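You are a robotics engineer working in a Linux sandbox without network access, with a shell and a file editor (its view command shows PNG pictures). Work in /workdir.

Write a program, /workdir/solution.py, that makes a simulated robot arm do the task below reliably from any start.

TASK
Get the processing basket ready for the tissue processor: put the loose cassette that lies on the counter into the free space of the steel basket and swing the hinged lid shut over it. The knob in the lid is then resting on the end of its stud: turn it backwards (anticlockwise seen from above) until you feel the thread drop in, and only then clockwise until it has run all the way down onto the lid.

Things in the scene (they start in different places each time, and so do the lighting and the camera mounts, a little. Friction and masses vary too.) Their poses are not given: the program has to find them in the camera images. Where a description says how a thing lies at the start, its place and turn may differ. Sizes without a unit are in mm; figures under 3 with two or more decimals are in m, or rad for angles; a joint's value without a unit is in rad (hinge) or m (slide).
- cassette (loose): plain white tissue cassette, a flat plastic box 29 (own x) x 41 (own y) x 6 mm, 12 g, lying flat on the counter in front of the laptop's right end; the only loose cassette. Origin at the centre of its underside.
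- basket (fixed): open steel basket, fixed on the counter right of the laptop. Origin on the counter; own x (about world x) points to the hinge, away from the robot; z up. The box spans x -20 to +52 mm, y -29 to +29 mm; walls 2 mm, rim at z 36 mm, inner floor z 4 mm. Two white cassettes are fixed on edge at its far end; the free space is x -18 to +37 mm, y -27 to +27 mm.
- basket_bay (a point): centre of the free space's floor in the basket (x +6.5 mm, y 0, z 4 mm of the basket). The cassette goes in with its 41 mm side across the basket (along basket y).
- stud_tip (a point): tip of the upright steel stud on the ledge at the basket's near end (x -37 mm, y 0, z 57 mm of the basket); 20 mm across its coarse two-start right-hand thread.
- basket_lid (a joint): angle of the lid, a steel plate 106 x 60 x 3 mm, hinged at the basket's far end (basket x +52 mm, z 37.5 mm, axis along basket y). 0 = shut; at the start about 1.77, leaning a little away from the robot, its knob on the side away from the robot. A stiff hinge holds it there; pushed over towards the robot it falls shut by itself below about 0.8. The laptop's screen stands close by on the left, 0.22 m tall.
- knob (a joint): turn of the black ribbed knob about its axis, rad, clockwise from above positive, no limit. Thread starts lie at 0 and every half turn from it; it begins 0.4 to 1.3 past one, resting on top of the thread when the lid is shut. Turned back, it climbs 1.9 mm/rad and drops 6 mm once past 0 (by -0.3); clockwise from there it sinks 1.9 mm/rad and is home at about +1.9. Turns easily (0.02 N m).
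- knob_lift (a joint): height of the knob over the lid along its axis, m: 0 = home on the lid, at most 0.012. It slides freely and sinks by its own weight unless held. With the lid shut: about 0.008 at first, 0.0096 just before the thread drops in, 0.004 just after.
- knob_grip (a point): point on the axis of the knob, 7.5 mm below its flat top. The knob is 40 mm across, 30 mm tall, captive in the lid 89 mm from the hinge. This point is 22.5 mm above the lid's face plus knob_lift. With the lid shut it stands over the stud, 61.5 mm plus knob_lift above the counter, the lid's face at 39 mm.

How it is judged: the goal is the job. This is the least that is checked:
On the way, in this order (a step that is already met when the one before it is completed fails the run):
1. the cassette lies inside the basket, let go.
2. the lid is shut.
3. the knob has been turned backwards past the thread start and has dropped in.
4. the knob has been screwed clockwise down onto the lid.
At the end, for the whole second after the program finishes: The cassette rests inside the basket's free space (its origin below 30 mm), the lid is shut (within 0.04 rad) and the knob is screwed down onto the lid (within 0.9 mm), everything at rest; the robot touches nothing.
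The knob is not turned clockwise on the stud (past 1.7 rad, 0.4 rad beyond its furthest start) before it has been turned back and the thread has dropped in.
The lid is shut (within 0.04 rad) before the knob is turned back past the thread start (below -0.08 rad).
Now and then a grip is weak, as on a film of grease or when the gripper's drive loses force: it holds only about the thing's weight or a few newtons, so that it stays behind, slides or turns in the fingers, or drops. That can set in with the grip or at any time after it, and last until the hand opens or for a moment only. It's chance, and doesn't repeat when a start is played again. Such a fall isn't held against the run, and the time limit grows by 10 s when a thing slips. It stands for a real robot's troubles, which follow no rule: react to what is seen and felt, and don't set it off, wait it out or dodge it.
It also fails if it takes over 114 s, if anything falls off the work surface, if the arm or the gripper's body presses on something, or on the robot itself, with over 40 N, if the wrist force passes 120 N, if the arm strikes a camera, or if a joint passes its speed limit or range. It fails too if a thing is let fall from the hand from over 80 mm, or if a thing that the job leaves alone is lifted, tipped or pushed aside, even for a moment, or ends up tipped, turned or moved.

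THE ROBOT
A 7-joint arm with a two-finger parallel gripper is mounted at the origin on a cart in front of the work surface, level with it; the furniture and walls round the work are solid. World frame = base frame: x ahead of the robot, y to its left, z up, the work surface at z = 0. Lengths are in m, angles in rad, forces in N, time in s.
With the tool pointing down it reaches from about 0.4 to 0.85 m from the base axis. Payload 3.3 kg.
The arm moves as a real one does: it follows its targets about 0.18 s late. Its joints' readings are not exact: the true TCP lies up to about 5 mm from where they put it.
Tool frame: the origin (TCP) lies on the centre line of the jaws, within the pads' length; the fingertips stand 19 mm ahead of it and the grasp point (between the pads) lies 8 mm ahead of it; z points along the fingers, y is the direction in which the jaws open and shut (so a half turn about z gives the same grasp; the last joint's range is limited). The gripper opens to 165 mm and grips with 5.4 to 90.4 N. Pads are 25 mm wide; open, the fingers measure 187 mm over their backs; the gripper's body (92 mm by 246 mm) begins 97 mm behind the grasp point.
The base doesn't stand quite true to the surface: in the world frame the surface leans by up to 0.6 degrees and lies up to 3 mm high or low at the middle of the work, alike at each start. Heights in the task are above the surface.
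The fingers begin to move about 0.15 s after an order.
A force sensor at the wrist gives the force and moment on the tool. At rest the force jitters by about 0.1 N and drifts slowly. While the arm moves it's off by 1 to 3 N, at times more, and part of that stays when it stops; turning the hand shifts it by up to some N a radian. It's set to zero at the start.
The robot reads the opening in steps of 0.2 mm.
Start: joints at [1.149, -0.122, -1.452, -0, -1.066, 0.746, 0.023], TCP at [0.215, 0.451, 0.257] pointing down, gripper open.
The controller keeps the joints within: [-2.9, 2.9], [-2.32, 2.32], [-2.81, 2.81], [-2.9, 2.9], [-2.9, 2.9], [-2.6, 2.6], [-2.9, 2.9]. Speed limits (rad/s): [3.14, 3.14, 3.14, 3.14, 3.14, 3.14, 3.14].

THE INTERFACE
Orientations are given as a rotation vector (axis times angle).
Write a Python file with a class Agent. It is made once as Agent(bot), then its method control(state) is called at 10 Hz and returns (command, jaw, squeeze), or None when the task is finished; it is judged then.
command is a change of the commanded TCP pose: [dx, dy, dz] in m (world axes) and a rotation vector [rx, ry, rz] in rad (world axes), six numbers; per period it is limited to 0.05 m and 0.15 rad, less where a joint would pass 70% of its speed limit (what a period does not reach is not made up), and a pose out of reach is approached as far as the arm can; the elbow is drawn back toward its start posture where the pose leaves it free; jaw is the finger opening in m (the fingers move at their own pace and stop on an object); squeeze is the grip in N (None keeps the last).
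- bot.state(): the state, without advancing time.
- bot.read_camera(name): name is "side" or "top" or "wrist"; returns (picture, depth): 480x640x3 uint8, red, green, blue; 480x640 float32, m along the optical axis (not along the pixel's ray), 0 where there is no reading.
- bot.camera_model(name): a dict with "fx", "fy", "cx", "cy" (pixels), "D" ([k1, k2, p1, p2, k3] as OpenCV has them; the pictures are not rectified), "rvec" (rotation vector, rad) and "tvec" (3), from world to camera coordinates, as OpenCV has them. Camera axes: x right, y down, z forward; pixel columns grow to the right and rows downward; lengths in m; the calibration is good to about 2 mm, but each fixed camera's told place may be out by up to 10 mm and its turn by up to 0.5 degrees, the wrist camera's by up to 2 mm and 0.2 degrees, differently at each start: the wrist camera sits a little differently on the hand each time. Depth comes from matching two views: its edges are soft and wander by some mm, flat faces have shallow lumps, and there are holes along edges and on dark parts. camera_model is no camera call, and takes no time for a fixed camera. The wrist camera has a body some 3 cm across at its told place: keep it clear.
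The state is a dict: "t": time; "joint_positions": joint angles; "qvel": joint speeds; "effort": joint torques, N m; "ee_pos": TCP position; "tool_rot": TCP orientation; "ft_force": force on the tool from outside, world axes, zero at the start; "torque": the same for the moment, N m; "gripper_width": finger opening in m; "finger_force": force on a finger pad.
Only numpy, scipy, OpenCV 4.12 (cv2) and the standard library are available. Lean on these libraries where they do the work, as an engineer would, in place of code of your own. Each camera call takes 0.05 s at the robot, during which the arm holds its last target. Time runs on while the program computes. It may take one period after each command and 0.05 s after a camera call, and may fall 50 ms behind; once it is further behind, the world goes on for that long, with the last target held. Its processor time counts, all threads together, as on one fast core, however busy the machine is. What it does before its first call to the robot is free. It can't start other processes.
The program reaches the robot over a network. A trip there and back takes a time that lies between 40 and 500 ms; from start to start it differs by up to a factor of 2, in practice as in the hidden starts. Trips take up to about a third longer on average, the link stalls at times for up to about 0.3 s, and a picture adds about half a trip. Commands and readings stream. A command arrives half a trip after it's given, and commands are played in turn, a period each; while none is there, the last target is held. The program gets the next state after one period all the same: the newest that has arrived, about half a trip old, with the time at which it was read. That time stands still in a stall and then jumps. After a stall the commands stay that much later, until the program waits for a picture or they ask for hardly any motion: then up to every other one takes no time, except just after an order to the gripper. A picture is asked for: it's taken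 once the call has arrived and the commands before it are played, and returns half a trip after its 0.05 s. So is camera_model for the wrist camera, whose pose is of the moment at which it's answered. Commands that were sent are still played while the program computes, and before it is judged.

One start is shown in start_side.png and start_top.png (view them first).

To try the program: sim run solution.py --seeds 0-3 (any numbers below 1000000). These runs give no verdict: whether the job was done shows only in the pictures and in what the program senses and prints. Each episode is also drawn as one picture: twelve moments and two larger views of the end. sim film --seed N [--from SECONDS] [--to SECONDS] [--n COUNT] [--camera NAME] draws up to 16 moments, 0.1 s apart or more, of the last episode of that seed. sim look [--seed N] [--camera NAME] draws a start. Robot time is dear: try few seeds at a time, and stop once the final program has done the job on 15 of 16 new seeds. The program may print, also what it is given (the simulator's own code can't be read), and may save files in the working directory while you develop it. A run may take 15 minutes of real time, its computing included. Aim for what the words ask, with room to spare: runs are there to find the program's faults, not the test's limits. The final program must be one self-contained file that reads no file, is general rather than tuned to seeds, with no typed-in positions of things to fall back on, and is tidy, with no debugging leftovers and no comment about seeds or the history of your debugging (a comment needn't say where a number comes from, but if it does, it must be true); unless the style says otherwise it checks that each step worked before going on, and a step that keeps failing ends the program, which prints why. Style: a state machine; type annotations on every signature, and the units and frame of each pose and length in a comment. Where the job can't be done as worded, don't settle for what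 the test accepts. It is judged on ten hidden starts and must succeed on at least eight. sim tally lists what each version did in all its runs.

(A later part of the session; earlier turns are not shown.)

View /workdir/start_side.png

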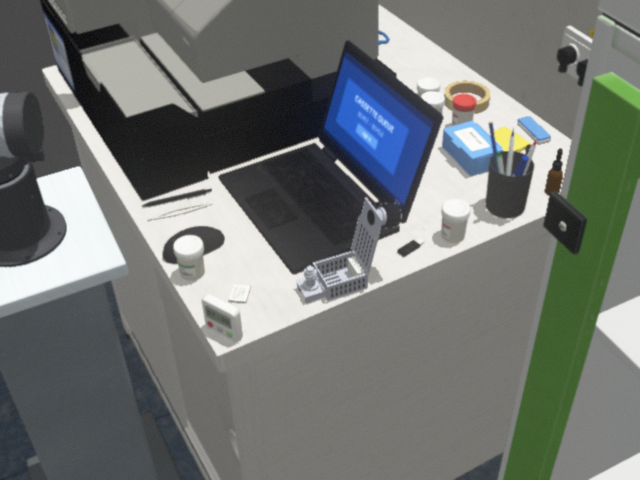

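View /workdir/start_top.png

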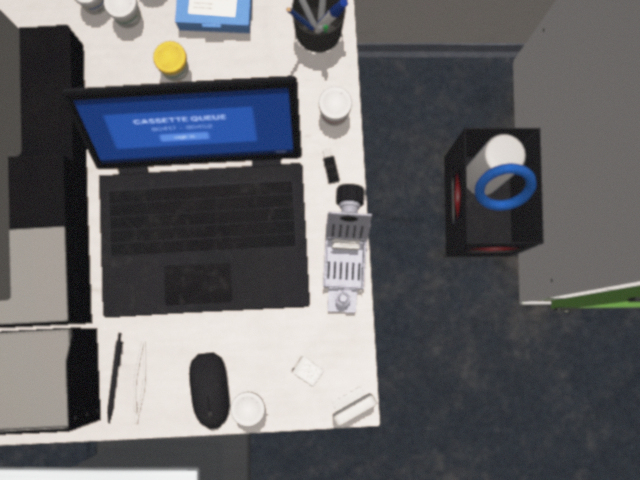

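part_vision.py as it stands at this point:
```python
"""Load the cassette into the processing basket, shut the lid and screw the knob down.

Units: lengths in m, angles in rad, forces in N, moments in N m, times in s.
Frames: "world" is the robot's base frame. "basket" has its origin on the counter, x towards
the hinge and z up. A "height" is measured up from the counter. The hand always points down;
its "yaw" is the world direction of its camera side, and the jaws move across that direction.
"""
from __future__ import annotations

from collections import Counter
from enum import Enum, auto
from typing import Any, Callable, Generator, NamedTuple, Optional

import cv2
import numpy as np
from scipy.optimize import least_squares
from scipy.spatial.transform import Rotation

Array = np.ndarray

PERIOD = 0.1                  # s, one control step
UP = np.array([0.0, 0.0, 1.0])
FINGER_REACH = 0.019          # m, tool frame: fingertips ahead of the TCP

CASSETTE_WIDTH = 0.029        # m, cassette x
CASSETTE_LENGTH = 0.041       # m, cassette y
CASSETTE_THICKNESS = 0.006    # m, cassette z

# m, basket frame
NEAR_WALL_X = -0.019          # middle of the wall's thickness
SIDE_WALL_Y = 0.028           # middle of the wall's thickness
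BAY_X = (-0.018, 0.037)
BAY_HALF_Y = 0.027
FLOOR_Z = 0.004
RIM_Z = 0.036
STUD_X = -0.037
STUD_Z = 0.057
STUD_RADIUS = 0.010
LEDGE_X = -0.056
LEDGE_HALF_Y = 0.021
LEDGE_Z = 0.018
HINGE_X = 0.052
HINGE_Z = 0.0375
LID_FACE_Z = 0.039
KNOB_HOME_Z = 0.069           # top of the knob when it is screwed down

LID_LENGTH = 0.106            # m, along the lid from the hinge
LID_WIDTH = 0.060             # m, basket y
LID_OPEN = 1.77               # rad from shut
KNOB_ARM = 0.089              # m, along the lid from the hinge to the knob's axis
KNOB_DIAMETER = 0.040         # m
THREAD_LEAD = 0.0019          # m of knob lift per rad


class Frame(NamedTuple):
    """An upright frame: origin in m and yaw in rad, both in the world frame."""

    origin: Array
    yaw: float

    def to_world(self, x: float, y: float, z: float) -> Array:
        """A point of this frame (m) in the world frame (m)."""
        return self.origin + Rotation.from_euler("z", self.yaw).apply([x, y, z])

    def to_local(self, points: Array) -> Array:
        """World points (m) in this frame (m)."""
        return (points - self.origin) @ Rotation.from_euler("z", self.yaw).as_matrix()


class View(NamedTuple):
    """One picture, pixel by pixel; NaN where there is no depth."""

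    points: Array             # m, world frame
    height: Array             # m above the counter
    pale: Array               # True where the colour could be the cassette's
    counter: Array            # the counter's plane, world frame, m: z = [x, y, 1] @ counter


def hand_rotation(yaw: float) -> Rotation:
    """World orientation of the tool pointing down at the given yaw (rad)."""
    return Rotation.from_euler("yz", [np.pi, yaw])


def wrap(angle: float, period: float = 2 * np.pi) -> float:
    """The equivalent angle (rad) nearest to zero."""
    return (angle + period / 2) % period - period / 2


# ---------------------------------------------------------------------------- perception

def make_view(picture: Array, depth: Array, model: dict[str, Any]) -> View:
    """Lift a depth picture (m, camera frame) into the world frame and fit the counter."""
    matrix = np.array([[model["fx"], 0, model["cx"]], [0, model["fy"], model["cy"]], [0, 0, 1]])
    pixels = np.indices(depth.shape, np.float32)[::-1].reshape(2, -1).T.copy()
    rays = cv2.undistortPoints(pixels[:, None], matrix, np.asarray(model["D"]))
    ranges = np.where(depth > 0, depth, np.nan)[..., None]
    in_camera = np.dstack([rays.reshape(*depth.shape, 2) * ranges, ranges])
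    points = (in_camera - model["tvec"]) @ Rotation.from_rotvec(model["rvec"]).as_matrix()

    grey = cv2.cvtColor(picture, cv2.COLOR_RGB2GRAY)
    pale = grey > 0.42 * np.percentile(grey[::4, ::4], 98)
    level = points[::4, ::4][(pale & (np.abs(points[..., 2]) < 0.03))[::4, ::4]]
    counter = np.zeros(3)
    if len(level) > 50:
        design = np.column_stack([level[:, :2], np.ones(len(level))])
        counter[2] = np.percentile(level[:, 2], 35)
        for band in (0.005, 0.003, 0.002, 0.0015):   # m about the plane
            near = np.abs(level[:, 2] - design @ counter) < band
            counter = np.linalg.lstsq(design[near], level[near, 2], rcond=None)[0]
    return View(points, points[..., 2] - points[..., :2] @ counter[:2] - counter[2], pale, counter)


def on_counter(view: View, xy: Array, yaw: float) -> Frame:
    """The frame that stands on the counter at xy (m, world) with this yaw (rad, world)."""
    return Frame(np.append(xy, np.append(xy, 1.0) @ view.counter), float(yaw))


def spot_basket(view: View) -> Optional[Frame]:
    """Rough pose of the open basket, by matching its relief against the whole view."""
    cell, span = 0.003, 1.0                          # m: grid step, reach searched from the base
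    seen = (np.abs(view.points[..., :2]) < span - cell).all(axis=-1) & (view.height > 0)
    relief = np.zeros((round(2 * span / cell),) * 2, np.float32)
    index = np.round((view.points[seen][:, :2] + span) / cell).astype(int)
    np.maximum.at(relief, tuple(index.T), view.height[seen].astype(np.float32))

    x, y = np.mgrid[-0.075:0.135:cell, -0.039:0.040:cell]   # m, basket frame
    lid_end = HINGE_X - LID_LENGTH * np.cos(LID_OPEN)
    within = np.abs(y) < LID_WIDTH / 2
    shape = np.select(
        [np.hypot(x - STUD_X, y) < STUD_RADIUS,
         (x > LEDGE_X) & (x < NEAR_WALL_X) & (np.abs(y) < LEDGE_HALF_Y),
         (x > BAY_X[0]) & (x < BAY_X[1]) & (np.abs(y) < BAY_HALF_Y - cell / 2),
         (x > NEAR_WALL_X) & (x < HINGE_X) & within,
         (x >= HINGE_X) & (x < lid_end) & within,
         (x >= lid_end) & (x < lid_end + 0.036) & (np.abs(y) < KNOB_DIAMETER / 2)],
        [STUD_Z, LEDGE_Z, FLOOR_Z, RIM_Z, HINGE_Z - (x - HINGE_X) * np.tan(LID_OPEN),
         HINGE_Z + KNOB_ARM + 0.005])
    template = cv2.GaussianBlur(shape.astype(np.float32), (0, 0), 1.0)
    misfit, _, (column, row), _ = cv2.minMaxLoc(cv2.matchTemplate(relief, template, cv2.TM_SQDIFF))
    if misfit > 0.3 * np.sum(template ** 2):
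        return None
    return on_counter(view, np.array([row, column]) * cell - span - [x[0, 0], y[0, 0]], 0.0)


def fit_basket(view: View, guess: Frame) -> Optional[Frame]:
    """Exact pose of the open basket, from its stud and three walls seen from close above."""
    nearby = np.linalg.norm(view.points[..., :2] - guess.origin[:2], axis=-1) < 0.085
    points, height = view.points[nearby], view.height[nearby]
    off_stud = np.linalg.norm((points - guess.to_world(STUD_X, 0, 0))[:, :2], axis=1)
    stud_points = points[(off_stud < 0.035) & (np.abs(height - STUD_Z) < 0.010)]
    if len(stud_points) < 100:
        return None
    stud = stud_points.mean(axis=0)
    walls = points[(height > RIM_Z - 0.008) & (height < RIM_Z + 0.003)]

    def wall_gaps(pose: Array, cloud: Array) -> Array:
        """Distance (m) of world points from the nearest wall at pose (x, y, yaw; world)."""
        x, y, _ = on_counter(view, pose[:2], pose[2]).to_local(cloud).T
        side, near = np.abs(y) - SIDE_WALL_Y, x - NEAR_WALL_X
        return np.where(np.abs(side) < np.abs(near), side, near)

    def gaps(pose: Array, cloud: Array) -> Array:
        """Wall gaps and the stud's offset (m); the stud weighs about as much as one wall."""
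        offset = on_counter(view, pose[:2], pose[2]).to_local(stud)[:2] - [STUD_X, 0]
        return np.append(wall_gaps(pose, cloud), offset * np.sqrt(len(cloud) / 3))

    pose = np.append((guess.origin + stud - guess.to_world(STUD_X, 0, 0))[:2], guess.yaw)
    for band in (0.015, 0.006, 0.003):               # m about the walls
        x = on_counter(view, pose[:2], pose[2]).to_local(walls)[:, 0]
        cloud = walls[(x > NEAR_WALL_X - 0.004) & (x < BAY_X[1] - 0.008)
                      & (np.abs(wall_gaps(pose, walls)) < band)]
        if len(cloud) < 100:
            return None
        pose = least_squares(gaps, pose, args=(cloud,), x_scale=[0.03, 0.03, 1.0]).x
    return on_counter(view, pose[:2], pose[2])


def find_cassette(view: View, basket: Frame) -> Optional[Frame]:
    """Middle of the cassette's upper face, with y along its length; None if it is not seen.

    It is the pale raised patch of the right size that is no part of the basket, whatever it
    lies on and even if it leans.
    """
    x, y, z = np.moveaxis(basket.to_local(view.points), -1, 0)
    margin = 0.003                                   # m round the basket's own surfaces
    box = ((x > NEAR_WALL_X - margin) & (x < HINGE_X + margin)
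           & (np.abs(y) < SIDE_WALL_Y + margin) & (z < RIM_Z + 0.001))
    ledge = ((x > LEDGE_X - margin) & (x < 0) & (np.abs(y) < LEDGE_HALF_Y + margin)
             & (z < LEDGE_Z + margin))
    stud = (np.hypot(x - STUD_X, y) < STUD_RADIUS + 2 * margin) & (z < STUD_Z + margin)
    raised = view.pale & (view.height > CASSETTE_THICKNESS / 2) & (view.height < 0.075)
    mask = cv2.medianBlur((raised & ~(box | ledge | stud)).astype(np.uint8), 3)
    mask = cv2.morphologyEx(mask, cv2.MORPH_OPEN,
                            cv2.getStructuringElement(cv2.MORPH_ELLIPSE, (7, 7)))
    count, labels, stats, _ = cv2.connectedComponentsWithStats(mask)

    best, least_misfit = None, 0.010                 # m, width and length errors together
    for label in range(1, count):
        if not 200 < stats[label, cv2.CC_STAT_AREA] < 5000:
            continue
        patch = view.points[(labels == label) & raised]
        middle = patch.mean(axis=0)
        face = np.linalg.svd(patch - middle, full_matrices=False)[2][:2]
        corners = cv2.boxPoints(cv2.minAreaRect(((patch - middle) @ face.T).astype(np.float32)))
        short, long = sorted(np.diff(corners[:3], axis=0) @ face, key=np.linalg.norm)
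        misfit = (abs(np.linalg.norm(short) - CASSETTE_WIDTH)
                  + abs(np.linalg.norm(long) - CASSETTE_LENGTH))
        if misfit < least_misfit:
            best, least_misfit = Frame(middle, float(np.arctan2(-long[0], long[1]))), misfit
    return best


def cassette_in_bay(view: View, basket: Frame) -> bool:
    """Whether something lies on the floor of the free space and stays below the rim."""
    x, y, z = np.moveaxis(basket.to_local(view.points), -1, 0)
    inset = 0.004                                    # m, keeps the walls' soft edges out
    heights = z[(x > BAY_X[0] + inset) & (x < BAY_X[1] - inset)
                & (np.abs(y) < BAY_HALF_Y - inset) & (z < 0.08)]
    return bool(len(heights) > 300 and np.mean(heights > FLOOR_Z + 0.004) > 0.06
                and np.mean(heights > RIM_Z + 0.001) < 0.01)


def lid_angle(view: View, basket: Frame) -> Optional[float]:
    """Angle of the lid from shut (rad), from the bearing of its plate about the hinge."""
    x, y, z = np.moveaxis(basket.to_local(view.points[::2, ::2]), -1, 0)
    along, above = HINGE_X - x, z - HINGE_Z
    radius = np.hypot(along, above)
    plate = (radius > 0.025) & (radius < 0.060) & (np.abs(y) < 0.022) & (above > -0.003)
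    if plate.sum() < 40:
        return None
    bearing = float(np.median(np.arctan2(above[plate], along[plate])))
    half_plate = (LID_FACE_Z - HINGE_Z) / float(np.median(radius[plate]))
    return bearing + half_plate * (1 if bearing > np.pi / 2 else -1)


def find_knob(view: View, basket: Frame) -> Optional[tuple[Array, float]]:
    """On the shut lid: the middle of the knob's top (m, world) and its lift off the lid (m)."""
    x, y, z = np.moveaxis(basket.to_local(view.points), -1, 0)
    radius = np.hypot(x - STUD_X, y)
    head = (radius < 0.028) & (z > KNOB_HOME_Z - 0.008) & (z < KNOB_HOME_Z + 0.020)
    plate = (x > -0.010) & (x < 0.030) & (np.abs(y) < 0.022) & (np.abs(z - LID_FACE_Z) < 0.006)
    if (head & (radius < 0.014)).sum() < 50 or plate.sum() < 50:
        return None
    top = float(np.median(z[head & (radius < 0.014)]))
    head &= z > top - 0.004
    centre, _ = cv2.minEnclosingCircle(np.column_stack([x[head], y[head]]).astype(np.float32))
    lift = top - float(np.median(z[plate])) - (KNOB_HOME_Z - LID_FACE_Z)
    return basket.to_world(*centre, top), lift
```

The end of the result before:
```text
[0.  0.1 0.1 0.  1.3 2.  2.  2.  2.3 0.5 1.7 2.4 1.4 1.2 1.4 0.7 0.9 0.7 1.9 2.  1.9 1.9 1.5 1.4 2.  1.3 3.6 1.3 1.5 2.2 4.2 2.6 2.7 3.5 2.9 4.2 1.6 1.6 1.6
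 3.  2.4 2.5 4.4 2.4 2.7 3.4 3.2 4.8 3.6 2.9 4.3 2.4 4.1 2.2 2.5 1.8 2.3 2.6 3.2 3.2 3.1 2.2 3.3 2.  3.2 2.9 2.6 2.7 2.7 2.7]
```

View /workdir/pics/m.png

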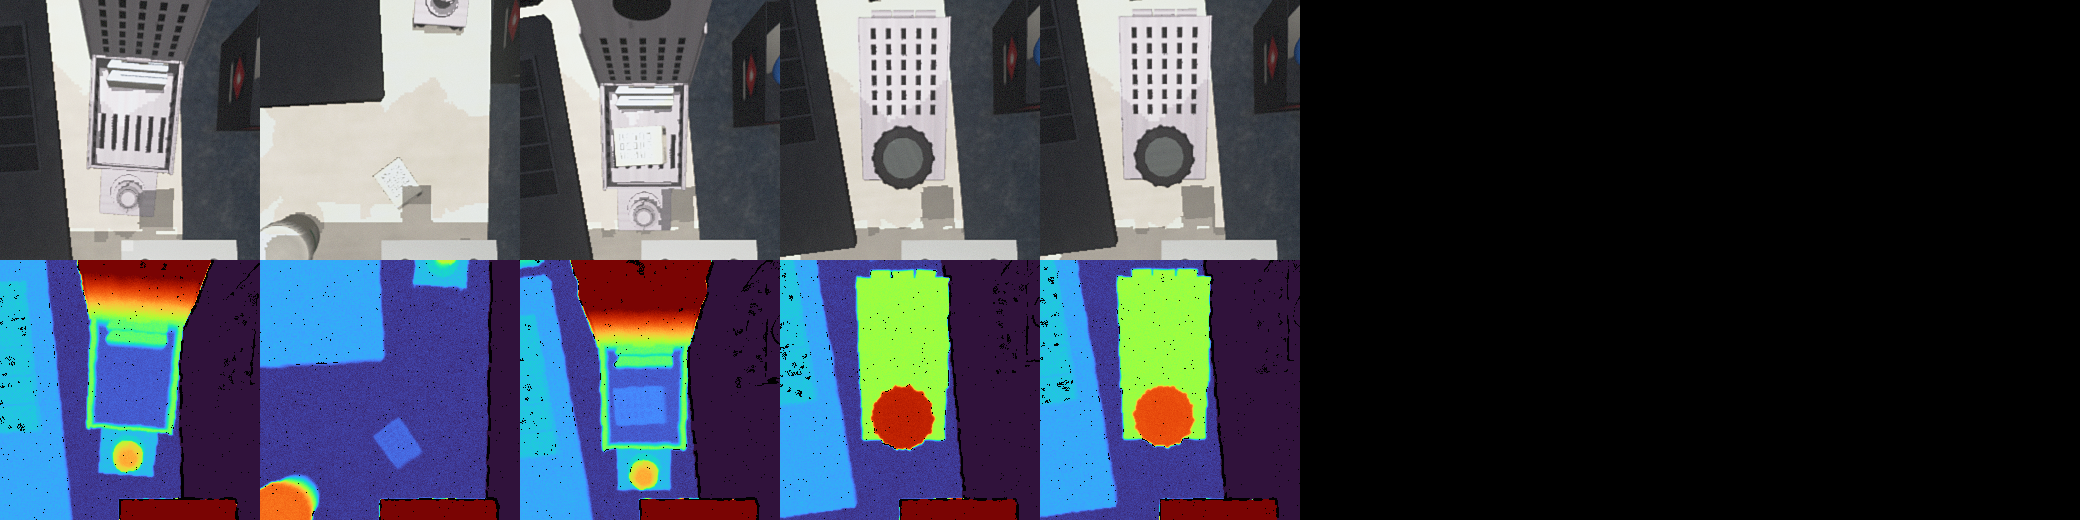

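```bash
cd /workdir; python3 - <<'E'
s=open('part_vision.py').read()
a=s.index('def find_cassette'); b=s.index('def cassette_in_bay')
s=s[:a]+'''def find_cassette(view: View, basket: Frame) -> Optional[Frame]:
    """Middle of the cassette's upper face, with y along its length; None if it is not seen.

    It is the pale raised patch of the right size that is no part of the basket, whatever it
    lies on and even if it leans.
    """
    x, y, z = np.moveaxis(basket.to_local(view.points), -1, 0)
    margin = 0.003                                   # m round the basket's own surfaces
    between_sides = np.abs(y) < SIDE_WALL_Y + margin
    box = between_sides & (x > NEAR_WALL_X - margin) & (z < RIM_Z + 0.001)
    lid = between_sides & (x > HINGE_X - margin)
    ledge = (x > LEDGE_X - margin) & (np.abs(y) < LEDGE_HALF_Y + margin) & (z < LEDGE_Z + margin)
    stud = (np.hypot(x - STUD_X, y) < STUD_RADIUS + margin) & (z < STUD_Z + margin)
    raised = view.pale & (view.height > CASSETTE_THICKNESS / 2) & (view.height < 0.075)
    mask = cv2.medianBlur((raised & ~(box | lid | ledge | stud)).astype(np.uint8), 3)
    mask = cv2.morphologyEx(mask, cv2.MORPH_OPEN,
                            cv2.getStructuringElement(cv2.MORPH_ELLIPSE, (7, 7)))
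    count, labels, stats, _ = cv2.connectedComponentsWithStats(mask)

    best, least_misfit = None, 0.010                 # m, width and length errors together
    for label in range(1, count):
        if not 200 < stats[label, cv2.CC_STAT_AREA] < 5000:
            continue
        patch = view.points[(labels == label) & raised]
        middle = patch.mean(axis=0)
        _, spread, axes = np.linalg.svd(patch - middle, full_matrices=False)
        if abs(axes[2, 2]) < 0.4 or spread[2] / np.sqrt(len(patch)) > 0.002:
            continue                                 # too steep, or not flat
        face = axes[:2]
        corners = cv2.boxPoints(cv2.minAreaRect(((patch - middle) @ face.T).astype(np.float32)))
        short, long = sorted(np.diff(corners[:3], axis=0) @ face, key=np.linalg.norm)
        misfit = (abs(np.linalg.norm(short) - CASSETTE_WIDTH)
                  + abs(np.linalg.norm(long) - CASSETTE_LENGTH))
        if misfit < least_misfit:
            best, least_misfit = Frame(middle, float(np.arctan2(-long[0], long[1]))), misfit
    return best


def plan_grasp(view: View, cassette: Frame) -> Grasp:
    """Take the cassette by its ends, or by its sides if something is in a finger's way."""
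    nearby = np.linalg.norm(view.points[..., :2] - cassette.origin[:2], axis=-1) < 0.06
    points = view.points[nearby & (view.height < 0.08)]
    underside = cassette.origin[2] - CASSETTE_THICKNESS            # m, world z
    easy_yaw = bearing(cassette.origin) + 0.5                      # rad, world
    options = []
    for size, turn in ((CASSETTE_LENGTH, 0.0), (CASSETTE_WIDTH, np.pi / 2)):
        pose = Frame(cassette.origin, easy_yaw + wrap(cassette.yaw + turn - easy_yaw, np.pi))
        x, y, _ = np.abs(pose.to_local(points)).T
        for opening in (size + 0.016, size + 0.007):
            beneath = ((x < FINGER_WIDTH / 2 + 0.003) & (y > size / 2 + 0.003)
                       & (y < opening / 2 + FINGER_THICKNESS + 0.003))
            ground = np.percentile(points[beneath, 2], 97) if beneath.any() else underside
            options.append(Grasp(pose, size, opening, max(float(ground), underside - 0.003)))
    clear = [grasp for grasp in options if grasp.ground < underside + 0.003]
    return clear[0] if clear else min(options, key=attrgetter("ground"))


'''+s[b:]
s=s.replace('''    bearing = float(np.median(np.arctan2(above[plate], along[plate])))''','''    face = float(np.median(np.arctan2(above[plate], along[plate])))''').replace('return bearing + half_plate * (1 if bearing > np.pi / 2 else -1)','return face + half_plate * (1 if face > np.pi / 2 else -1)').replace('from the bearing of its plate about the hinge','from where its plate stands about the hinge')
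s=s[:s.index('def find_knob')]+'''def knob_lift(view: View, basket: Frame) -> Optional[float]:
    """How far the knob stands off the shut lid (m), from its top's height over the lid's face."""
    x, y, z = np.moveaxis(basket.to_local(view.points), -1, 0)
    top = (np.hypot(x - STUD_X, y) < 0.016) & (np.abs(z - KNOB_HOME_Z - 0.006) < 0.012)
    plate = (x > -0.010) & (x < 0.020) & (np.abs(y) < 0.022) & (np.abs(z - LID_FACE_Z) < 0.006)
    if top.sum() < 50 or plate.sum() < 50:
        return None
    step = np.median(view.height[top]) - np.median(view.height[plate])
    return float(step) - (KNOB_HOME_Z - LID_FACE_Z)
'''
s=s.replace('from enum import Enum, auto\n','from enum import Enum, auto\nfrom operator import attrgetter\n')
s=s.replace('''Array = np.ndarray
''','''Array = np.ndarray
Motion = Generator[Array, None, None]   # yields one arm command per control step
''')
s=s.replace('''ahead of the TCP
''','''ahead of the TCP
FINGER_WIDTH = 0.025          # m, tool x
FINGER_THICKNESS = 0.011      # m, tool y
''')
s=s.replace('''per rad

''','''per rad

TRAVEL_Z = 0.43               # m, world: TCP level at which the fingers clear the machines
LOOK_HEIGHT = 0.11            # m, of the TCP for close pictures
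CARRY_HEIGHT = 0.069          # m, of the fingertips: just clears the stud
SPEED = 0.40                  # m/s
ACCELERATION = 0.8            # m/s^2
TURN_SPEED = 1.3              # rad/s
WRIST_RANGE = 2.75            # rad, of the hand's yaw either side of the arm's bearing
BUMP_FORCE = 20.0             # N, that stops a free move
CASSETTE_GRIP = 20.0          # N
LID_GRIP = 6.0                # N, light so that the lid can pivot between the pads
KNOB_GRIP = 10.0              # N, light so that the pads slip before the thread is strained
LID_OPENING = 0.078           # m, of the jaws round the lid
KNOB_OPENING = 0.058          # m, of the jaws round the knob
LID_SHUT = 0.03               # rad, below which the lid is shut
DROPPED_LIFT = 0.0063         # m of knob lift, below which the thread has dropped in
HOME_LIFT = 0.0005            # m of knob lift, below which the knob is down on the lid
SNUG_MOMENT = 0.07            # N m, more than the knob takes while it runs freely
MAX_FAILURES = 4              # of one state

''')
s=s.replace('''def hand_rotation''','''class Grasp(NamedTuple):
    """How to take the cassette."""

    pose: Frame               # middle of its upper face, and the hand's yaw
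    size: float               # m, of the cassette between the jaws
    opening: float            # m, of the jaws on the way down
    ground: float             # m, world z at which the fingertips should meet something


class StepFailed(Exception):
    """A state did not get what it was after; the message says why."""


def hand_rotation''')
s=s.replace('''def wrap(''','''def bearing(point: Array) -> float:
    """Direction (rad, world) of a world point (m) from the base's axis."""
    return float(np.arctan2(point[1], point[0]))


def ease(share: float) -> float:
    """Progress from 0 to 1 that starts and ends at rest."""
    share = min(max(share, 0.0), 1.0)
    return share * share * (3 - 2 * share)


def wrap(''')
s+='''

# ---------------------------------------------------------------------------- motion

class Arm:
    """The commanded pose, the latest readings, and the motions that the states are made of."""

    def __init__(self, state: dict[str, Any]) -> None:
        self.state = state
        self.fresh = True                            # False while the link stalls
        self.jaw = float(state["gripper_width"])     # m, commanded
        self.squeeze = CASSETTE_GRIP                 # N, commanded
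        self.target = self.position                  # m, world: commanded TCP
        self.rotation = Rotation.from_rotvec(state["tool_rot"])    # world: commanded
        self.target_yaw = bearing(self.rotation.apply([-1, 0, 0]))  # rad, world, not wrapped

    def update(self, state: dict[str, Any]) -> None:
        """Take in the newest readings."""
        self.fresh = state["t"] > self.state["t"]
        self.state = state

    @property
    def position(self) -> Array:
        """Measured TCP (m, world)."""
        return np.array(self.state["ee_pos"])

    @property
    def yaw(self) -> float:
        """Measured yaw (rad, world), on the same turn as the commanded one."""
        yaw = bearing(Rotation.from_rotvec(self.state["tool_rot"]).apply([-1, 0, 0]))
        return self.target_yaw + wrap(yaw - self.target_yaw)

    @property
    def force(self) -> Array:
        """Force on the tool (N, world)."""
        return np.array(self.state["ft_force"])

    @property
    def width(self) -> float:
        """Measured opening of the jaws (m)."""
        return float(self.state["gripper_width"])

    def rebase(self) -> None:
        """At rest and touching nothing, the measured pose is the commanded one."""
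        self.target, self.target_yaw = self.position, self.yaw
        self.rotation = Rotation.from_rotvec(self.state["tool_rot"])

    def command(self, target: Array, yaw: float) -> Array:
        """The command that sets the TCP's target (m, world) and yaw (rad, world)."""
        rotation = hand_rotation(yaw)
        change = np.append(target - self.target, (rotation * self.rotation.inv()).as_rotvec())
        self.target, self.target_yaw, self.rotation = np.array(target), yaw, rotation
        return change

    def hold(self) -> Array:
        """The command that keeps the pose."""
        return self.command(self.target, self.target_yaw)

    def above(self, z: float) -> Frame:
        """The commanded pose, raised to at least z (m, world)."""
        return Frame(np.append(self.target[:2], max(self.target[2], z)), self.target_yaw)

    def stop_if_bumped(self, free: Array) -> Motion:
        """Fail if the force has left its free reading (N, world) by too much."""
        if np.linalg.norm(self.force - free) > BUMP_FORCE:
            back = np.clip(self.position - self.target, -0.02, 0.02)
            yield self.command(self.target + back, self.target_yaw)
            raise StepFailed("the hand ran into something")

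    def move(self, *poses: Frame) -> Motion:
        """Go through TCP poses in straight legs with slightly rounded corners, and settle."""
        start = np.append(self.target, self.target_yaw)
        legs = np.diff([start] + [np.append(*pose) for pose in poses], axis=0)
        lengths = np.linalg.norm(legs[:, :3], axis=1)
        overlap = 0.2                                # s that two legs share
        durations = np.max([1.5 * lengths / SPEED, np.sqrt(6 * lengths / ACCELERATION),
                            1.5 * np.abs(legs[:, 3]) / TURN_SPEED], axis=0, initial=overlap)
        begins = np.append(0.0, np.cumsum(durations - overlap)[:-1])
        free = self.force
        for step in range(1, int(np.ceil((begins[-1] + durations[-1]) / PERIOD)) + 1):
            pose = start + [ease(share) for share in (step * PERIOD - begins) / durations] @ legs
            yield self.command(pose[:3], pose[3])
            yield from self.stop_if_bumped(free)
        yield from self.settle()

    def settle(self) -> Motion:
        """Wait until the readings show the arm at rest at its target."""
        for _ in range(30):
            yield self.hold()
            if (np.linalg.norm(self.position - self.target) < 0.008
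                    and abs(self.yaw - self.target_yaw) < 0.03
                    and np.abs(self.state["qvel"]).max() < 0.012):
                return
        self.rebase()
        raise StepFailed("the arm did not reach its pose")

    def holds(self, size: float) -> bool:
        """Whether the jaws stand on a thing of this size (m)."""
        return abs(self.width - size) < 0.004

    def grip(self, size: float, squeeze: float) -> Motion:
        """Close on a thing of this size (m); were it lost, the jaws would close little more."""
        self.jaw, self.squeeze = size - 0.010, squeeze
        firm = 0
        for _ in range(20):
            yield self.hold()
            firm = firm + self.fresh if self.holds(size) else 0
            if firm >= 3:
                return
        raise StepFailed(f"the jaws closed to {self.width * 1e3:.0f} mm, not {size * 1e3:.0f} mm")

    def release(self, opening: float) -> Motion:
        """Open the jaws (m) and wait for them."""
        self.jaw = opening
        for _ in range(20):
            if self.width > opening - 0.003:
                return
            yield self.hold()

    def touch_down(self, lowest: float) -> Motion:
        """Sink until the fingertips touch, or the TCP is at z = lowest (m, world); ease off."""
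        free = self.force[2]
        for _ in range(50):
            if self.force[2] - free > 1.5:
                break
            if self.position[2] < lowest + 0.0005:
                return
            z = max(self.target[2] - 0.0003 * self.fresh, lowest)
            yield self.command(np.append(self.target[:2], z), self.target_yaw)
        yield self.command(self.above(self.position[2] + 0.0012).origin, self.target_yaw)
        for _ in range(20):
            if self.force[2] - free < 1.0:
                return
            yield self.hold()

    def give_way(self, centre: Array, free: Array) -> Array:
        """Target xy (m, world) near centre that eases the side force, given its free reading."""
        eased = self.position[:2] + 0.0001 * (self.force - free)[:2]   # m per N
        return centre[:2] + np.clip(eased - centre[:2], -0.004, 0.004)


# ---------------------------------------------------------------------------- the job

class State(Enum):
    """The steps of the job."""

    FIND_BASKET = auto()
    CROSS_BENCH = auto()
    MEASURE_BASKET = auto()
    FIND_CASSETTE = auto()
    LOAD_CASSETTE = auto()
    CHECK_LOADED = auto()
    SHUT_LID = auto()
    CHECK_SHUT = auto()
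    TURN_BACK = auto()
    CHECK_DROPPED = auto()
    SCREW_DOWN = auto()
    CHECK_HOME = auto()
    DONE = auto()


class Agent:
    """State machine: each action is followed by a look, which decides whether to repeat it."""

    def __init__(self, bot: Any) -> None:
        self.bot = bot
        self.arm = Arm(bot.state())
        self.mount: Optional[tuple[Rotation, Array]] = None   # tool to wrist camera frame, m
        self.basket: Frame                           # set by FIND_BASKET
        self.view: View                              # the newest wrist picture
        self.grasp: Grasp                            # set by FIND_CASSETTE
        self.knob_axis: Array                        # m, world xy
        self.lid: float                              # rad from shut, as last seen
        self.lift: float                             # m, of the knob off the lid, as last seen
        self.machine = self.run()

    def control(self, state: dict[str, Any]) -> Optional[tuple[Array, float, float]]:
        """One control step: (command, jaw, squeeze), or None when the program has ended."""
        self.arm.update(state)
        command = next(self.machine, None)
        return None if command is None else (command, self.arm.jaw, self.arm.squeeze)

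    def run(self) -> Motion:
        """Step through the states until the job is done or one of them keeps failing."""
        # state: (what it does, next state if that worked, next state if it failed)
        table: dict[State, tuple[Callable[[], Motion], State, State]] = {
            State.FIND_BASKET: (self.find_basket, State.CROSS_BENCH, State.FIND_BASKET),
            State.CROSS_BENCH: (self.cross_bench, State.MEASURE_BASKET, State.CROSS_BENCH),
            State.MEASURE_BASKET: (self.measure_basket, State.FIND_CASSETTE, State.MEASURE_BASKET),
            State.FIND_CASSETTE: (self.seek_cassette, State.LOAD_CASSETTE, State.CHECK_LOADED),
            State.LOAD_CASSETTE: (self.load_cassette, State.CHECK_LOADED, State.CHECK_LOADED),
            State.CHECK_LOADED: (self.check_loaded, State.SHUT_LID, State.FIND_CASSETTE),
            State.SHUT_LID: (self.shut_lid, State.CHECK_SHUT, State.CHECK_SHUT),
            State.CHECK_SHUT: (self.check_shut, State.TURN_BACK, State.SHUT_LID),
            State.TURN_BACK: (self.turn_back, State.CHECK_DROPPED, State.CHECK_DROPPED),
            State.CHECK_DROPPED: (self.check_dropped, State.SCREW_DOWN, State.TURN_BACK),
            State.SCREW_DOWN: (self.screw_down, State.CHECK_HOME, State.CHECK_HOME),
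            State.CHECK_HOME: (self.check_home, State.DONE, State.SCREW_DOWN),
        }
        failures: Counter[State] = Counter()
        state = State.FIND_BASKET
        while state is not State.DONE:
            action, on_success, on_failure = table[state]
            try:
                yield from action()
                state = on_success
            except StepFailed as reason:
                self.report(f"{state.name} failed: {reason}")
                yield from self.arm.release(min(self.arm.width + 0.014, LID_OPENING))
                failures[state] += 1
                if failures[state] >= MAX_FAILURES:
                    self.report(f"giving up, {state.name} keeps failing: {reason}")
                    return
                state = on_failure
        self.report("done: cassette in the basket, lid shut, knob screwed down")

    def report(self, text: str) -> None:
        """Print a line of progress."""
        print(f"{self.arm.state['t']:5.1f} s  {text}")

    # ------------------------------------------------------------------------ looking

    def viewpoint(self, spot: Array, yaw: float, height: float) -> Frame:
        """TCP pose at this yaw (rad) and height (m) with the camera over spot (m, world)."""
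        rotation, shift = self.mount
        offset = hand_rotation(yaw).apply(-rotation.inv().apply(shift))
        return Frame(np.append((spot - offset)[:2], self.basket.origin[2] + height), yaw)

    def look(self, spot: Array, yaw: float, height: float = LOOK_HEIGHT) -> Motion:
        """Rise clear, go to the viewpoint for spot (m, world) and take a wrist picture."""
        arm, pose = self.arm, self.viewpoint(spot, yaw, height)
        if np.linalg.norm(pose.origin - arm.target) > 0.002:
            yield from arm.move(arm.above(self.basket.origin[2] + LOOK_HEIGHT), pose)
        picture, depth = self.bot.read_camera("wrist")
        arm.update(self.bot.state())
        arm.rebase()
        rotation = self.mount[0] * arm.rotation.inv()
        extrinsics = {"rvec": rotation.as_rotvec(),
                      "tvec": self.mount[1] - rotation.apply(arm.position)}
        self.view = make_view(picture, depth, {**self.lens, **extrinsics})

    def look_at_basket(self, yaw: float) -> Motion:
        """Picture the free space, the stud or knob, and the lid, at this yaw (rad, world)."""
        yield from self.look(self.basket.origin, yaw)

    def read_lid(self) -> None:
        """Take the lid's angle from the newest picture."""
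        angle = lid_angle(self.view, self.basket)
        if angle is None:
            raise StepFailed("the lid is not to be seen")
        self.lid = angle

    def read_knob(self) -> None:
        """Take the knob's lift from the newest picture."""
        lift = knob_lift(self.view, self.basket)
        if lift is None:
            raise StepFailed("the knob is not to be seen on the shut lid")
        self.lift = lift

    # ------------------------------------------------------------------------ basket

    def find_basket(self) -> Motion:
        """Spot the basket from the top camera, and learn how the wrist camera is mounted."""
        yield self.arm.hold()
        basket = spot_basket(make_view(*self.bot.read_camera("top"), self.bot.camera_model("top")))
        if basket is None:
            raise StepFailed("the top camera shows no open basket")
        self.basket = basket

    def cross_bench(self) -> Motion:
        """Swing over the machines beside the start pose and come down before the basket."""
        arm = self.arm
        arm.jaw = KNOB_OPENING
        goal = Frame(self.basket.to_world(-0.085, -0.013, LOOK_HEIGHT), self.basket.yaw)
        midway = (bearing(arm.target) + bearing(goal.origin)) / 2
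        radius = 0.40                                # m from the base's axis
        yield from arm.move(
            arm.above(TRAVEL_Z),
            Frame(np.array([radius * np.cos(midway), radius * np.sin(midway), TRAVEL_Z]), midway),
            Frame(goal.origin + 0.22 * UP, goal.yaw), goal)

    def measure_basket(self) -> Motion:
        """Fix the basket's pose with the wrist camera."""
        yield from self.look_at_basket(self.basket.yaw)
        basket = fit_basket(self.view, self.basket)
        if basket is None:
            raise StepFailed("the wrist camera shows no stud and walls")
        self.basket = basket
        self.knob_axis = basket.to_world(STUD_X, 0, 0)[:2]
        self.read_lid()
        self.report(f"basket at {basket.origin.round(3)} m, lid at {self.lid:.2f} rad")

    # ------------------------------------------------------------------------ cassette

    def seek_cassette(self) -> Motion:
        """Search the counter before and beside the basket, and plan the grasp from above."""
        basket = self.basket
        # m, basket xy: views that together cover that part of the counter
        for x, y in ((-0.16, 0.03), (-0.06, 0.04), (0.03, 0.05), (-0.02, -0.04)):
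            spot = basket.to_world(x, y, 0)
            yield from self.look(spot, basket.yaw, LOOK_HEIGHT + 0.04)
            cassette = find_cassette(self.view, basket)
            if cassette is not None and np.linalg.norm((cassette.origin - spot)[:2]) > 0.06:
                yield from self.look(cassette.origin, basket.yaw, LOOK_HEIGHT + 0.04)
                cassette = find_cassette(self.view, basket)
            if cassette is not None:
                self.grasp = plan_grasp(self.view, cassette)
                self.report(f"cassette at {cassette.origin.round(3)} m")
                return
        raise StepFailed("no loose cassette is to be seen")

    def load_cassette(self) -> Motion:
        """Pick the cassette up, carry it low over the stud and let it go at the basket's rim."""
        arm, basket, grasp = self.arm, self.basket, self.grasp
        carry_z = basket.origin[2] + CARRY_HEIGHT + FINGER_REACH       # m, world, of the TCP
        touch = np.append(grasp.pose.origin[:2], grasp.ground + FINGER_REACH)
        arm.jaw = grasp.opening
        yield from arm.move(Frame(np.append(touch[:2], carry_z + 0.025), grasp.pose.yaw),
                            Frame(touch + 0.003 * UP, grasp.pose.yaw))
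        yield from arm.touch_down(touch[2] - 0.005)
        yield from arm.grip(grasp.size, CASSETTE_GRIP)

        # The fingers do not fit into the basket beside the cassette, so they stop at the rim;
        # with the jaws along the basket, the hand's body has to clear the open lid as well.
        by_ends = grasp.size == CASSETTE_LENGTH
        yaw = basket.yaw if by_ends else basket.yaw - np.pi / 2
        tips = RIM_Z + (0.004 if by_ends else 0.016)                   # m, basket z
        drop = basket.to_world(np.mean(BAY_X), 0, tips + FINGER_REACH)
        yield from arm.move(arm.above(carry_z))
        if not arm.holds(grasp.size):
            raise StepFailed("the cassette stayed behind")
        yield from arm.move(Frame(np.append(drop[:2], carry_z), yaw), Frame(drop, yaw))
        if not arm.holds(grasp.size):
            raise StepFailed("the cassette slipped out on the way")
        yield from arm.release(grasp.size + 0.010)

    def check_loaded(self) -> Motion:
        """See that the cassette lies in the free space, below the rim."""
        yield from self.look_at_basket(self.basket.yaw)
        if not cassette_in_bay(self.view, self.basket):
            raise StepFailed("the cassette does not lie in the basket")
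        self.read_lid()
        self.report("cassette is in the basket")

    # ------------------------------------------------------------------------ lid

    def lid_hold(self, angle: float) -> Array:
        """TCP (m, world) that pinches the lid's edges beside the knob at this lid angle (rad)."""
        overlap = 0.007                              # m, fingertips below the pinched point
        return self.basket.to_world(HINGE_X - KNOB_ARM * np.cos(angle), 0,
                                    HINGE_Z + KNOB_ARM * np.sin(angle) + FINGER_REACH - overlap)

    def shut_lid(self) -> Motion:
        """Pinch the lid by its edges and lead it round its hinge all the way down."""
        arm, yaw = self.arm, self.basket.yaw
        start = self.lid_hold(self.lid)
        over = np.append(start[:2], max(start[2] + 0.035, arm.target[2]))
        arm.jaw = LID_OPENING
        yield from arm.move(arm.above(over[2]), Frame(over, yaw), Frame(start, yaw))
        free = arm.force
        yield from arm.grip(LID_WIDTH, LID_GRIP)
        across = self.basket.to_world(0, 1, 0) - self.basket.origin
        shift = across * ((arm.position - start) @ across)   # m, world: the pinch centres the hand
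        steps = max(10, round(17 * self.lid))
        for step in range(1, steps + 1):
            yield arm.command(self.lid_hold(self.lid * (1 - ease(step / steps))) + shift, yaw)
            yield from arm.stop_if_bumped(free)
            if not arm.holds(LID_WIDTH):
                raise StepFailed("the lid slipped out of the fingers")
        yield from arm.settle()
        yield from arm.release(LID_OPENING)

    def check_shut(self) -> Motion:
        """See that the lid lies on the basket."""
        yield from self.look_at_basket(self.basket.yaw)
        self.read_lid()
        if self.lid > LID_SHUT:
            raise StepFailed(f"the lid stands open by {self.lid:.2f} rad")
        self.read_knob()
        self.report(f"lid is shut ({self.lid:.3f} rad), knob {self.lift * 1e3:.1f} mm up")

    # ------------------------------------------------------------------------ knob

    def take_knob(self, yaw: float) -> Generator[Array, None, Array]:
        """Grip the knob at this yaw (rad, world); returns the force read just before (N, world)."""
        arm = self.arm
        top = self.basket.origin[2] + KNOB_HOME_Z + self.lift          # m, world z
        hold = np.append(self.knob_axis, top + FINGER_REACH - 0.015)
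        arm.jaw = KNOB_OPENING
        yield from arm.move(Frame(np.append(hold[:2], arm.target[2]), yaw), Frame(hold, yaw))
        free = arm.force
        yield from arm.grip(KNOB_DIAMETER, KNOB_GRIP)
        return free

    def leave_knob(self) -> Motion:
        """Stop turning and let go; by now the hand has centred itself on the knob's axis."""
        yield from self.arm.settle()
        self.knob_axis = self.arm.position[:2]
        yield self.arm.command(self.arm.position, self.arm.target_yaw)
        yield from self.arm.release(KNOB_OPENING)

    def turn_back(self) -> Motion:
        """Turn the knob anticlockwise, leaning on it, until it gives way under the hand."""
        arm = self.arm
        first_yaw = bearing(self.knob_axis) + 0.4
        last_yaw = bearing(self.knob_axis) + WRIST_RANGE
        free = yield from self.take_knob(first_yaw)
        start = arm.target
        leaning, unloaded = False, 0
        while unloaded < 2 and arm.yaw < last_yaw - 0.03:
            yaw = min(arm.target_yaw + 0.5 * PERIOD * arm.fresh, last_yaw)
            # The hand rises more slowly than the knob climbs, which keeps the thread loaded.
            z = start[2] - 0.0015 + 0.6 * THREAD_LEAD * (yaw - first_yaw)
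            yield arm.command(np.append(arm.give_way(start, free), z), yaw)
            load = arm.force[2] - free[2]            # N
            leaning = leaning or load > 4.5
            unloaded = unloaded + arm.fresh if leaning and load < 2.0 else 0
        turned = arm.yaw - first_yaw
        yield from self.leave_knob()
        if unloaded < 2:
            raise StepFailed(f"felt no drop in {turned:.1f} rad")
        self.report(f"felt the knob give way after {turned:.2f} rad backwards")

    def check_dropped(self) -> Motion:
        """See that the knob has sunk, since a slipping grip feels like the drop too."""
        yield from self.look_at_basket(bearing(self.knob_axis) + 2.0)
        self.read_knob()
        if self.lift > DROPPED_LIFT:
            raise StepFailed(f"the knob still rides on the thread, {self.lift * 1e3:.1f} mm up")
        self.report(f"thread has dropped in, knob {self.lift * 1e3:.1f} mm up")

    def screw_down(self) -> Motion:
        """Turn the knob clockwise, following it down, until it comes up snug."""
        arm = self.arm
        run = max(self.lift, 0.0) / THREAD_LEAD      # rad until the knob meets the lid
        most = run + 1.6                             # rad, with the thread's play taken up
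        lowest_yaw = bearing(self.knob_axis) - WRIST_RANGE
        first_yaw = min(max(arm.target_yaw, lowest_yaw + most), lowest_yaw + 2 * WRIST_RANGE)
        last_yaw = max(first_yaw - most, lowest_yaw)
        free = yield from self.take_knob(first_yaw)
        start = arm.target
        running = [arm.state["torque"][2]]           # N m, world z, while the knob runs freely
        snug = 0
        while snug < 2 and arm.yaw > last_yaw + 0.03:
            speed = 0.9 if first_yaw - arm.target_yaw < run + 0.4 else 0.45   # rad/s
            yaw = max(arm.target_yaw - speed * PERIOD * arm.fresh, last_yaw)
            z = start[2] - 0.0005 - THREAD_LEAD * min(first_yaw - yaw, run)
            yield arm.command(np.append(arm.give_way(start, free), z), yaw)
            moment = arm.state["torque"][2]
            snug = snug + arm.fresh if moment > np.median(running[-15:]) + SNUG_MOMENT else 0
            if first_yaw - arm.yaw < run:
                running.append(moment)
        turned = first_yaw - arm.yaw
        yield from self.leave_knob()
        if snug < 2:
            raise StepFailed(f"the knob did not come up snug in {turned:.1f} rad")
        self.report(f"knob came up snug after {turned:.2f} rad clockwise")

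    def check_home(self) -> Motion:
        """See that the knob is down on the lid; this leaves the hand clear of everything."""
        yield from self.look_at_basket(max(self.arm.target_yaw, self.basket.yaw - 1.3))
        self.read_knob()
        if self.lift > HOME_LIFT:
            raise StepFailed(f"the knob is still {self.lift * 1e3:.1f} mm up")
        self.report(f"knob is home, {self.lift * 1e3:.1f} mm up")
'''
# wrist camera as its own small class
s=s.replace('''# ---------------------------------------------------------------------------- the job
''','''class WristCamera:
    """The wrist camera's lens and its mount on the hand, asked for once to save round trips."""

    def __init__(self, bot: Any) -> None:
        """The arm must be at rest."""
        self.bot = bot
        self.model = bot.camera_model("wrist")
        state = bot.state()
        from_world = Rotation.from_rotvec(self.model["rvec"])
        tool = Rotation.from_rotvec(state["tool_rot"])
        self.from_tool = from_world * tool
        centre = -from_world.inv().apply(self.model["tvec"])           # m, world
        self.place = tool.inv().apply(centre - state["ee_pos"])        # m, tool frame

    def capture(self) -> View:
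        """Take a picture; the arm must be at rest."""
        picture, depth = self.bot.read_camera("wrist")
        state = self.bot.state()
        tool = Rotation.from_rotvec(state["tool_rot"])
        from_world = self.from_tool * tool.inv()
        centre = state["ee_pos"] + tool.apply(self.place)              # m, world
        pose = {"rvec": from_world.as_rotvec(), "tvec": -from_world.apply(centre)}
        return make_view(picture, depth, {**self.model, **pose})


# ---------------------------------------------------------------------------- the job
''')
a=s.index('    def viewpoint('); b=s.index('    def look_at_basket')
s=s[:a]+'''    def look(self, spot: Array, yaw: float, height: float = LOOK_HEIGHT) -> Motion:
        """Picture spot (m, world) from straight above, at this yaw (rad) and TCP height (m)."""
        arm, counter_z = self.arm, self.basket.origin[2]
        tcp = np.append((spot - hand_rotation(yaw).apply(self.camera.place))[:2], counter_z + height)
        if np.linalg.norm(tcp - arm.target) > 0.02:
            yield from arm.move(arm.above(counter_z + LOOK_HEIGHT), Frame(tcp, yaw))
        self.view = self.camera.capture()
        arm.update(self.bot.state())
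        arm.rebase()

'''+s[b:]
s=s.replace('''        self.mount: Optional[tuple[Rotation, Array]] = None   # tool to wrist camera frame, m
        self.basket: Frame                           # set by FIND_BASKET
''','''        self.basket: Frame                           # set by FIND_BASKET
        self.camera: WristCamera                     # set by MEASURE_BASKET
''').replace('"""Spot the basket from the top camera, and learn how the wrist camera is mounted."""','"""Spot the basket from the top camera."""')
s=s.replace('''with the wrist camera."""
''','''with the wrist camera."""
        self.camera = WristCamera(self.bot)
''')
open('solution.py','w').write(s)
E
cat > dev_tail.py <<'E'

import pickle, time
class _Bot:
    def __init__(s,b): s.b=b; s.pics=[]
    def state(s): return s.b.state()
    def camera_model(s,n): return s.b.camera_model(n)
    def read_camera(s,n): s.n=n; return s.b.read_camera(n)
_A=Agent; _mv=make_view
class Agent(_A):
    def __init__(s,bot):
        global make_view
        b=_Bot(bot); s.log=[]
        def mv(p,d,m):
            b.pics.append((b.n,(p,d),m,b.state())); return _mv(p,d,m)
        make_view=mv
        super().__init__(b)
    def tweak(s,tag,out): return out
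    def control(s,st):
        out=super().control(st)
        tag=s.machine.gi_frame.f_locals['state'].name if s.machine.gi_frame else 'END'
        if out is not None: out=s.tweak(tag,out)
        s.log.append((st,s.arm.target.copy(),s.arm.target_yaw,s.arm.jaw,tag))
        if out is None or st['t']>112 and not hasattr(s,'saved'):
            s.saved=1;f='data/r%d.pkl'%int(time.time()*1000%1e7);print(f);pickle.dump((s.log,s.bot.pics),open(f,'wb'))
        return out
E
cat > dev.sh <<'E'
cat solution.py dev_tail.py $2 > dev.py; sim run dev.py --seeds $1 | tee out.txt | grep -v 'data/r'
awk '/^seed [0-9]+:/{s=$2+0} /data\/r/{system("mv "$1" data/s"s".pkl")}' out.txt
E
time bash dev.sh 0-2
```

```text
seed 0: ran (55.13 s, 0.26 s of it while the program computed)
  peaks (forces smoothed over 0.04 s; joint_speed as a share of its limit): {'wrist_N': 20.45, 'joint_speed': 0.49}
  printed:
      7.3 s  basket at [ 0.474 -0.38   0.002] m, lid at 1.79 rad
      9.6 s  cassette at [ 0.311 -0.295  0.007] m
     23.5 s  cassette is in the basket
     33.7 s  lid is shut (0.006 rad), knob 8.1 mm up
     40.2 s  felt the knob give way after 1.13 rad backwards
     42.4 s  thread has dropped in, knob 4.7 mm up
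     50.9 s  knob came up snug after 3.23 rad clockwise
     53.7 s  knob is home, -0.0 mm up
     53.7 s  done: cassette in the basket, lid shut, knob screwed down
seed 1: ran (53.48 s, 0.24 s of it while the program computed)
  peaks (forces smoothed over 0.04 s; joint_speed as a share of its limit): {'wrist_N': 13.97, 'joint_speed': 0.45}
  printed:
      7.0 s  basket at [ 0.466 -0.371  0.001] m, lid at 1.73 rad
      9.3 s  cassette at [ 0.345 -0.395  0.007] m
     24.1 s  cassette is in the basket
     33.2 s  lid is shut (0.006 rad), knob 7.9 mm up
     39.7 s  felt the knob give way after 1.32 rad backwards
     41.8 s  thread has dropped in, knob 4.6 mm up
     49.5 s  knob came up snug after 3.07 rad clockwise
     52.0 s  knob is home, 0.2 mm up
     52.0 s  done: cassette in the basket, lid shut, knob screwed down
seed 2: ran (56.01 s, 0.32 s of it while the program computed)
  peaks (forces smoothed over 0.04 s; joint_speed as a share of its limit): {'wrist_N': 19.87, 'joint_speed': 0.38}
  printed:
      0.0 s  FIND_BASKET failed: the top camera shows no open basket
      8.0 s  basket at [ 0.447 -0.38   0.001] m, lid at 1.76 rad
     10.4 s  cassette at [ 0.314 -0.322  0.006] m
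     24.4 s  cassette is in the basket
     34.4 s  lid is shut (0.006 rad), knob 8.8 mm up
     40.5 s  felt the knob give way after 0.73 rad backwards
     42.8 s  thread has dropped in, knob 4.7 mm up
     51.9 s  knob came up snug after 3.37 rad clockwise
     54.5 s  knob is home, -0.1 mm up
     54.5 s  done: cassette in the basket, lid shut, knob screwed down
seed 0 drawn, picture: /workdir/pics/film_6_0.png
seed 1 drawn, picture: /workdir/pics/film_6_1.png
seed 2 drawn, picture: /workdir/pics/film_6_2.png
3 run

real	1m2.241s
user	0m0.041s
sys	0m0.025s
```

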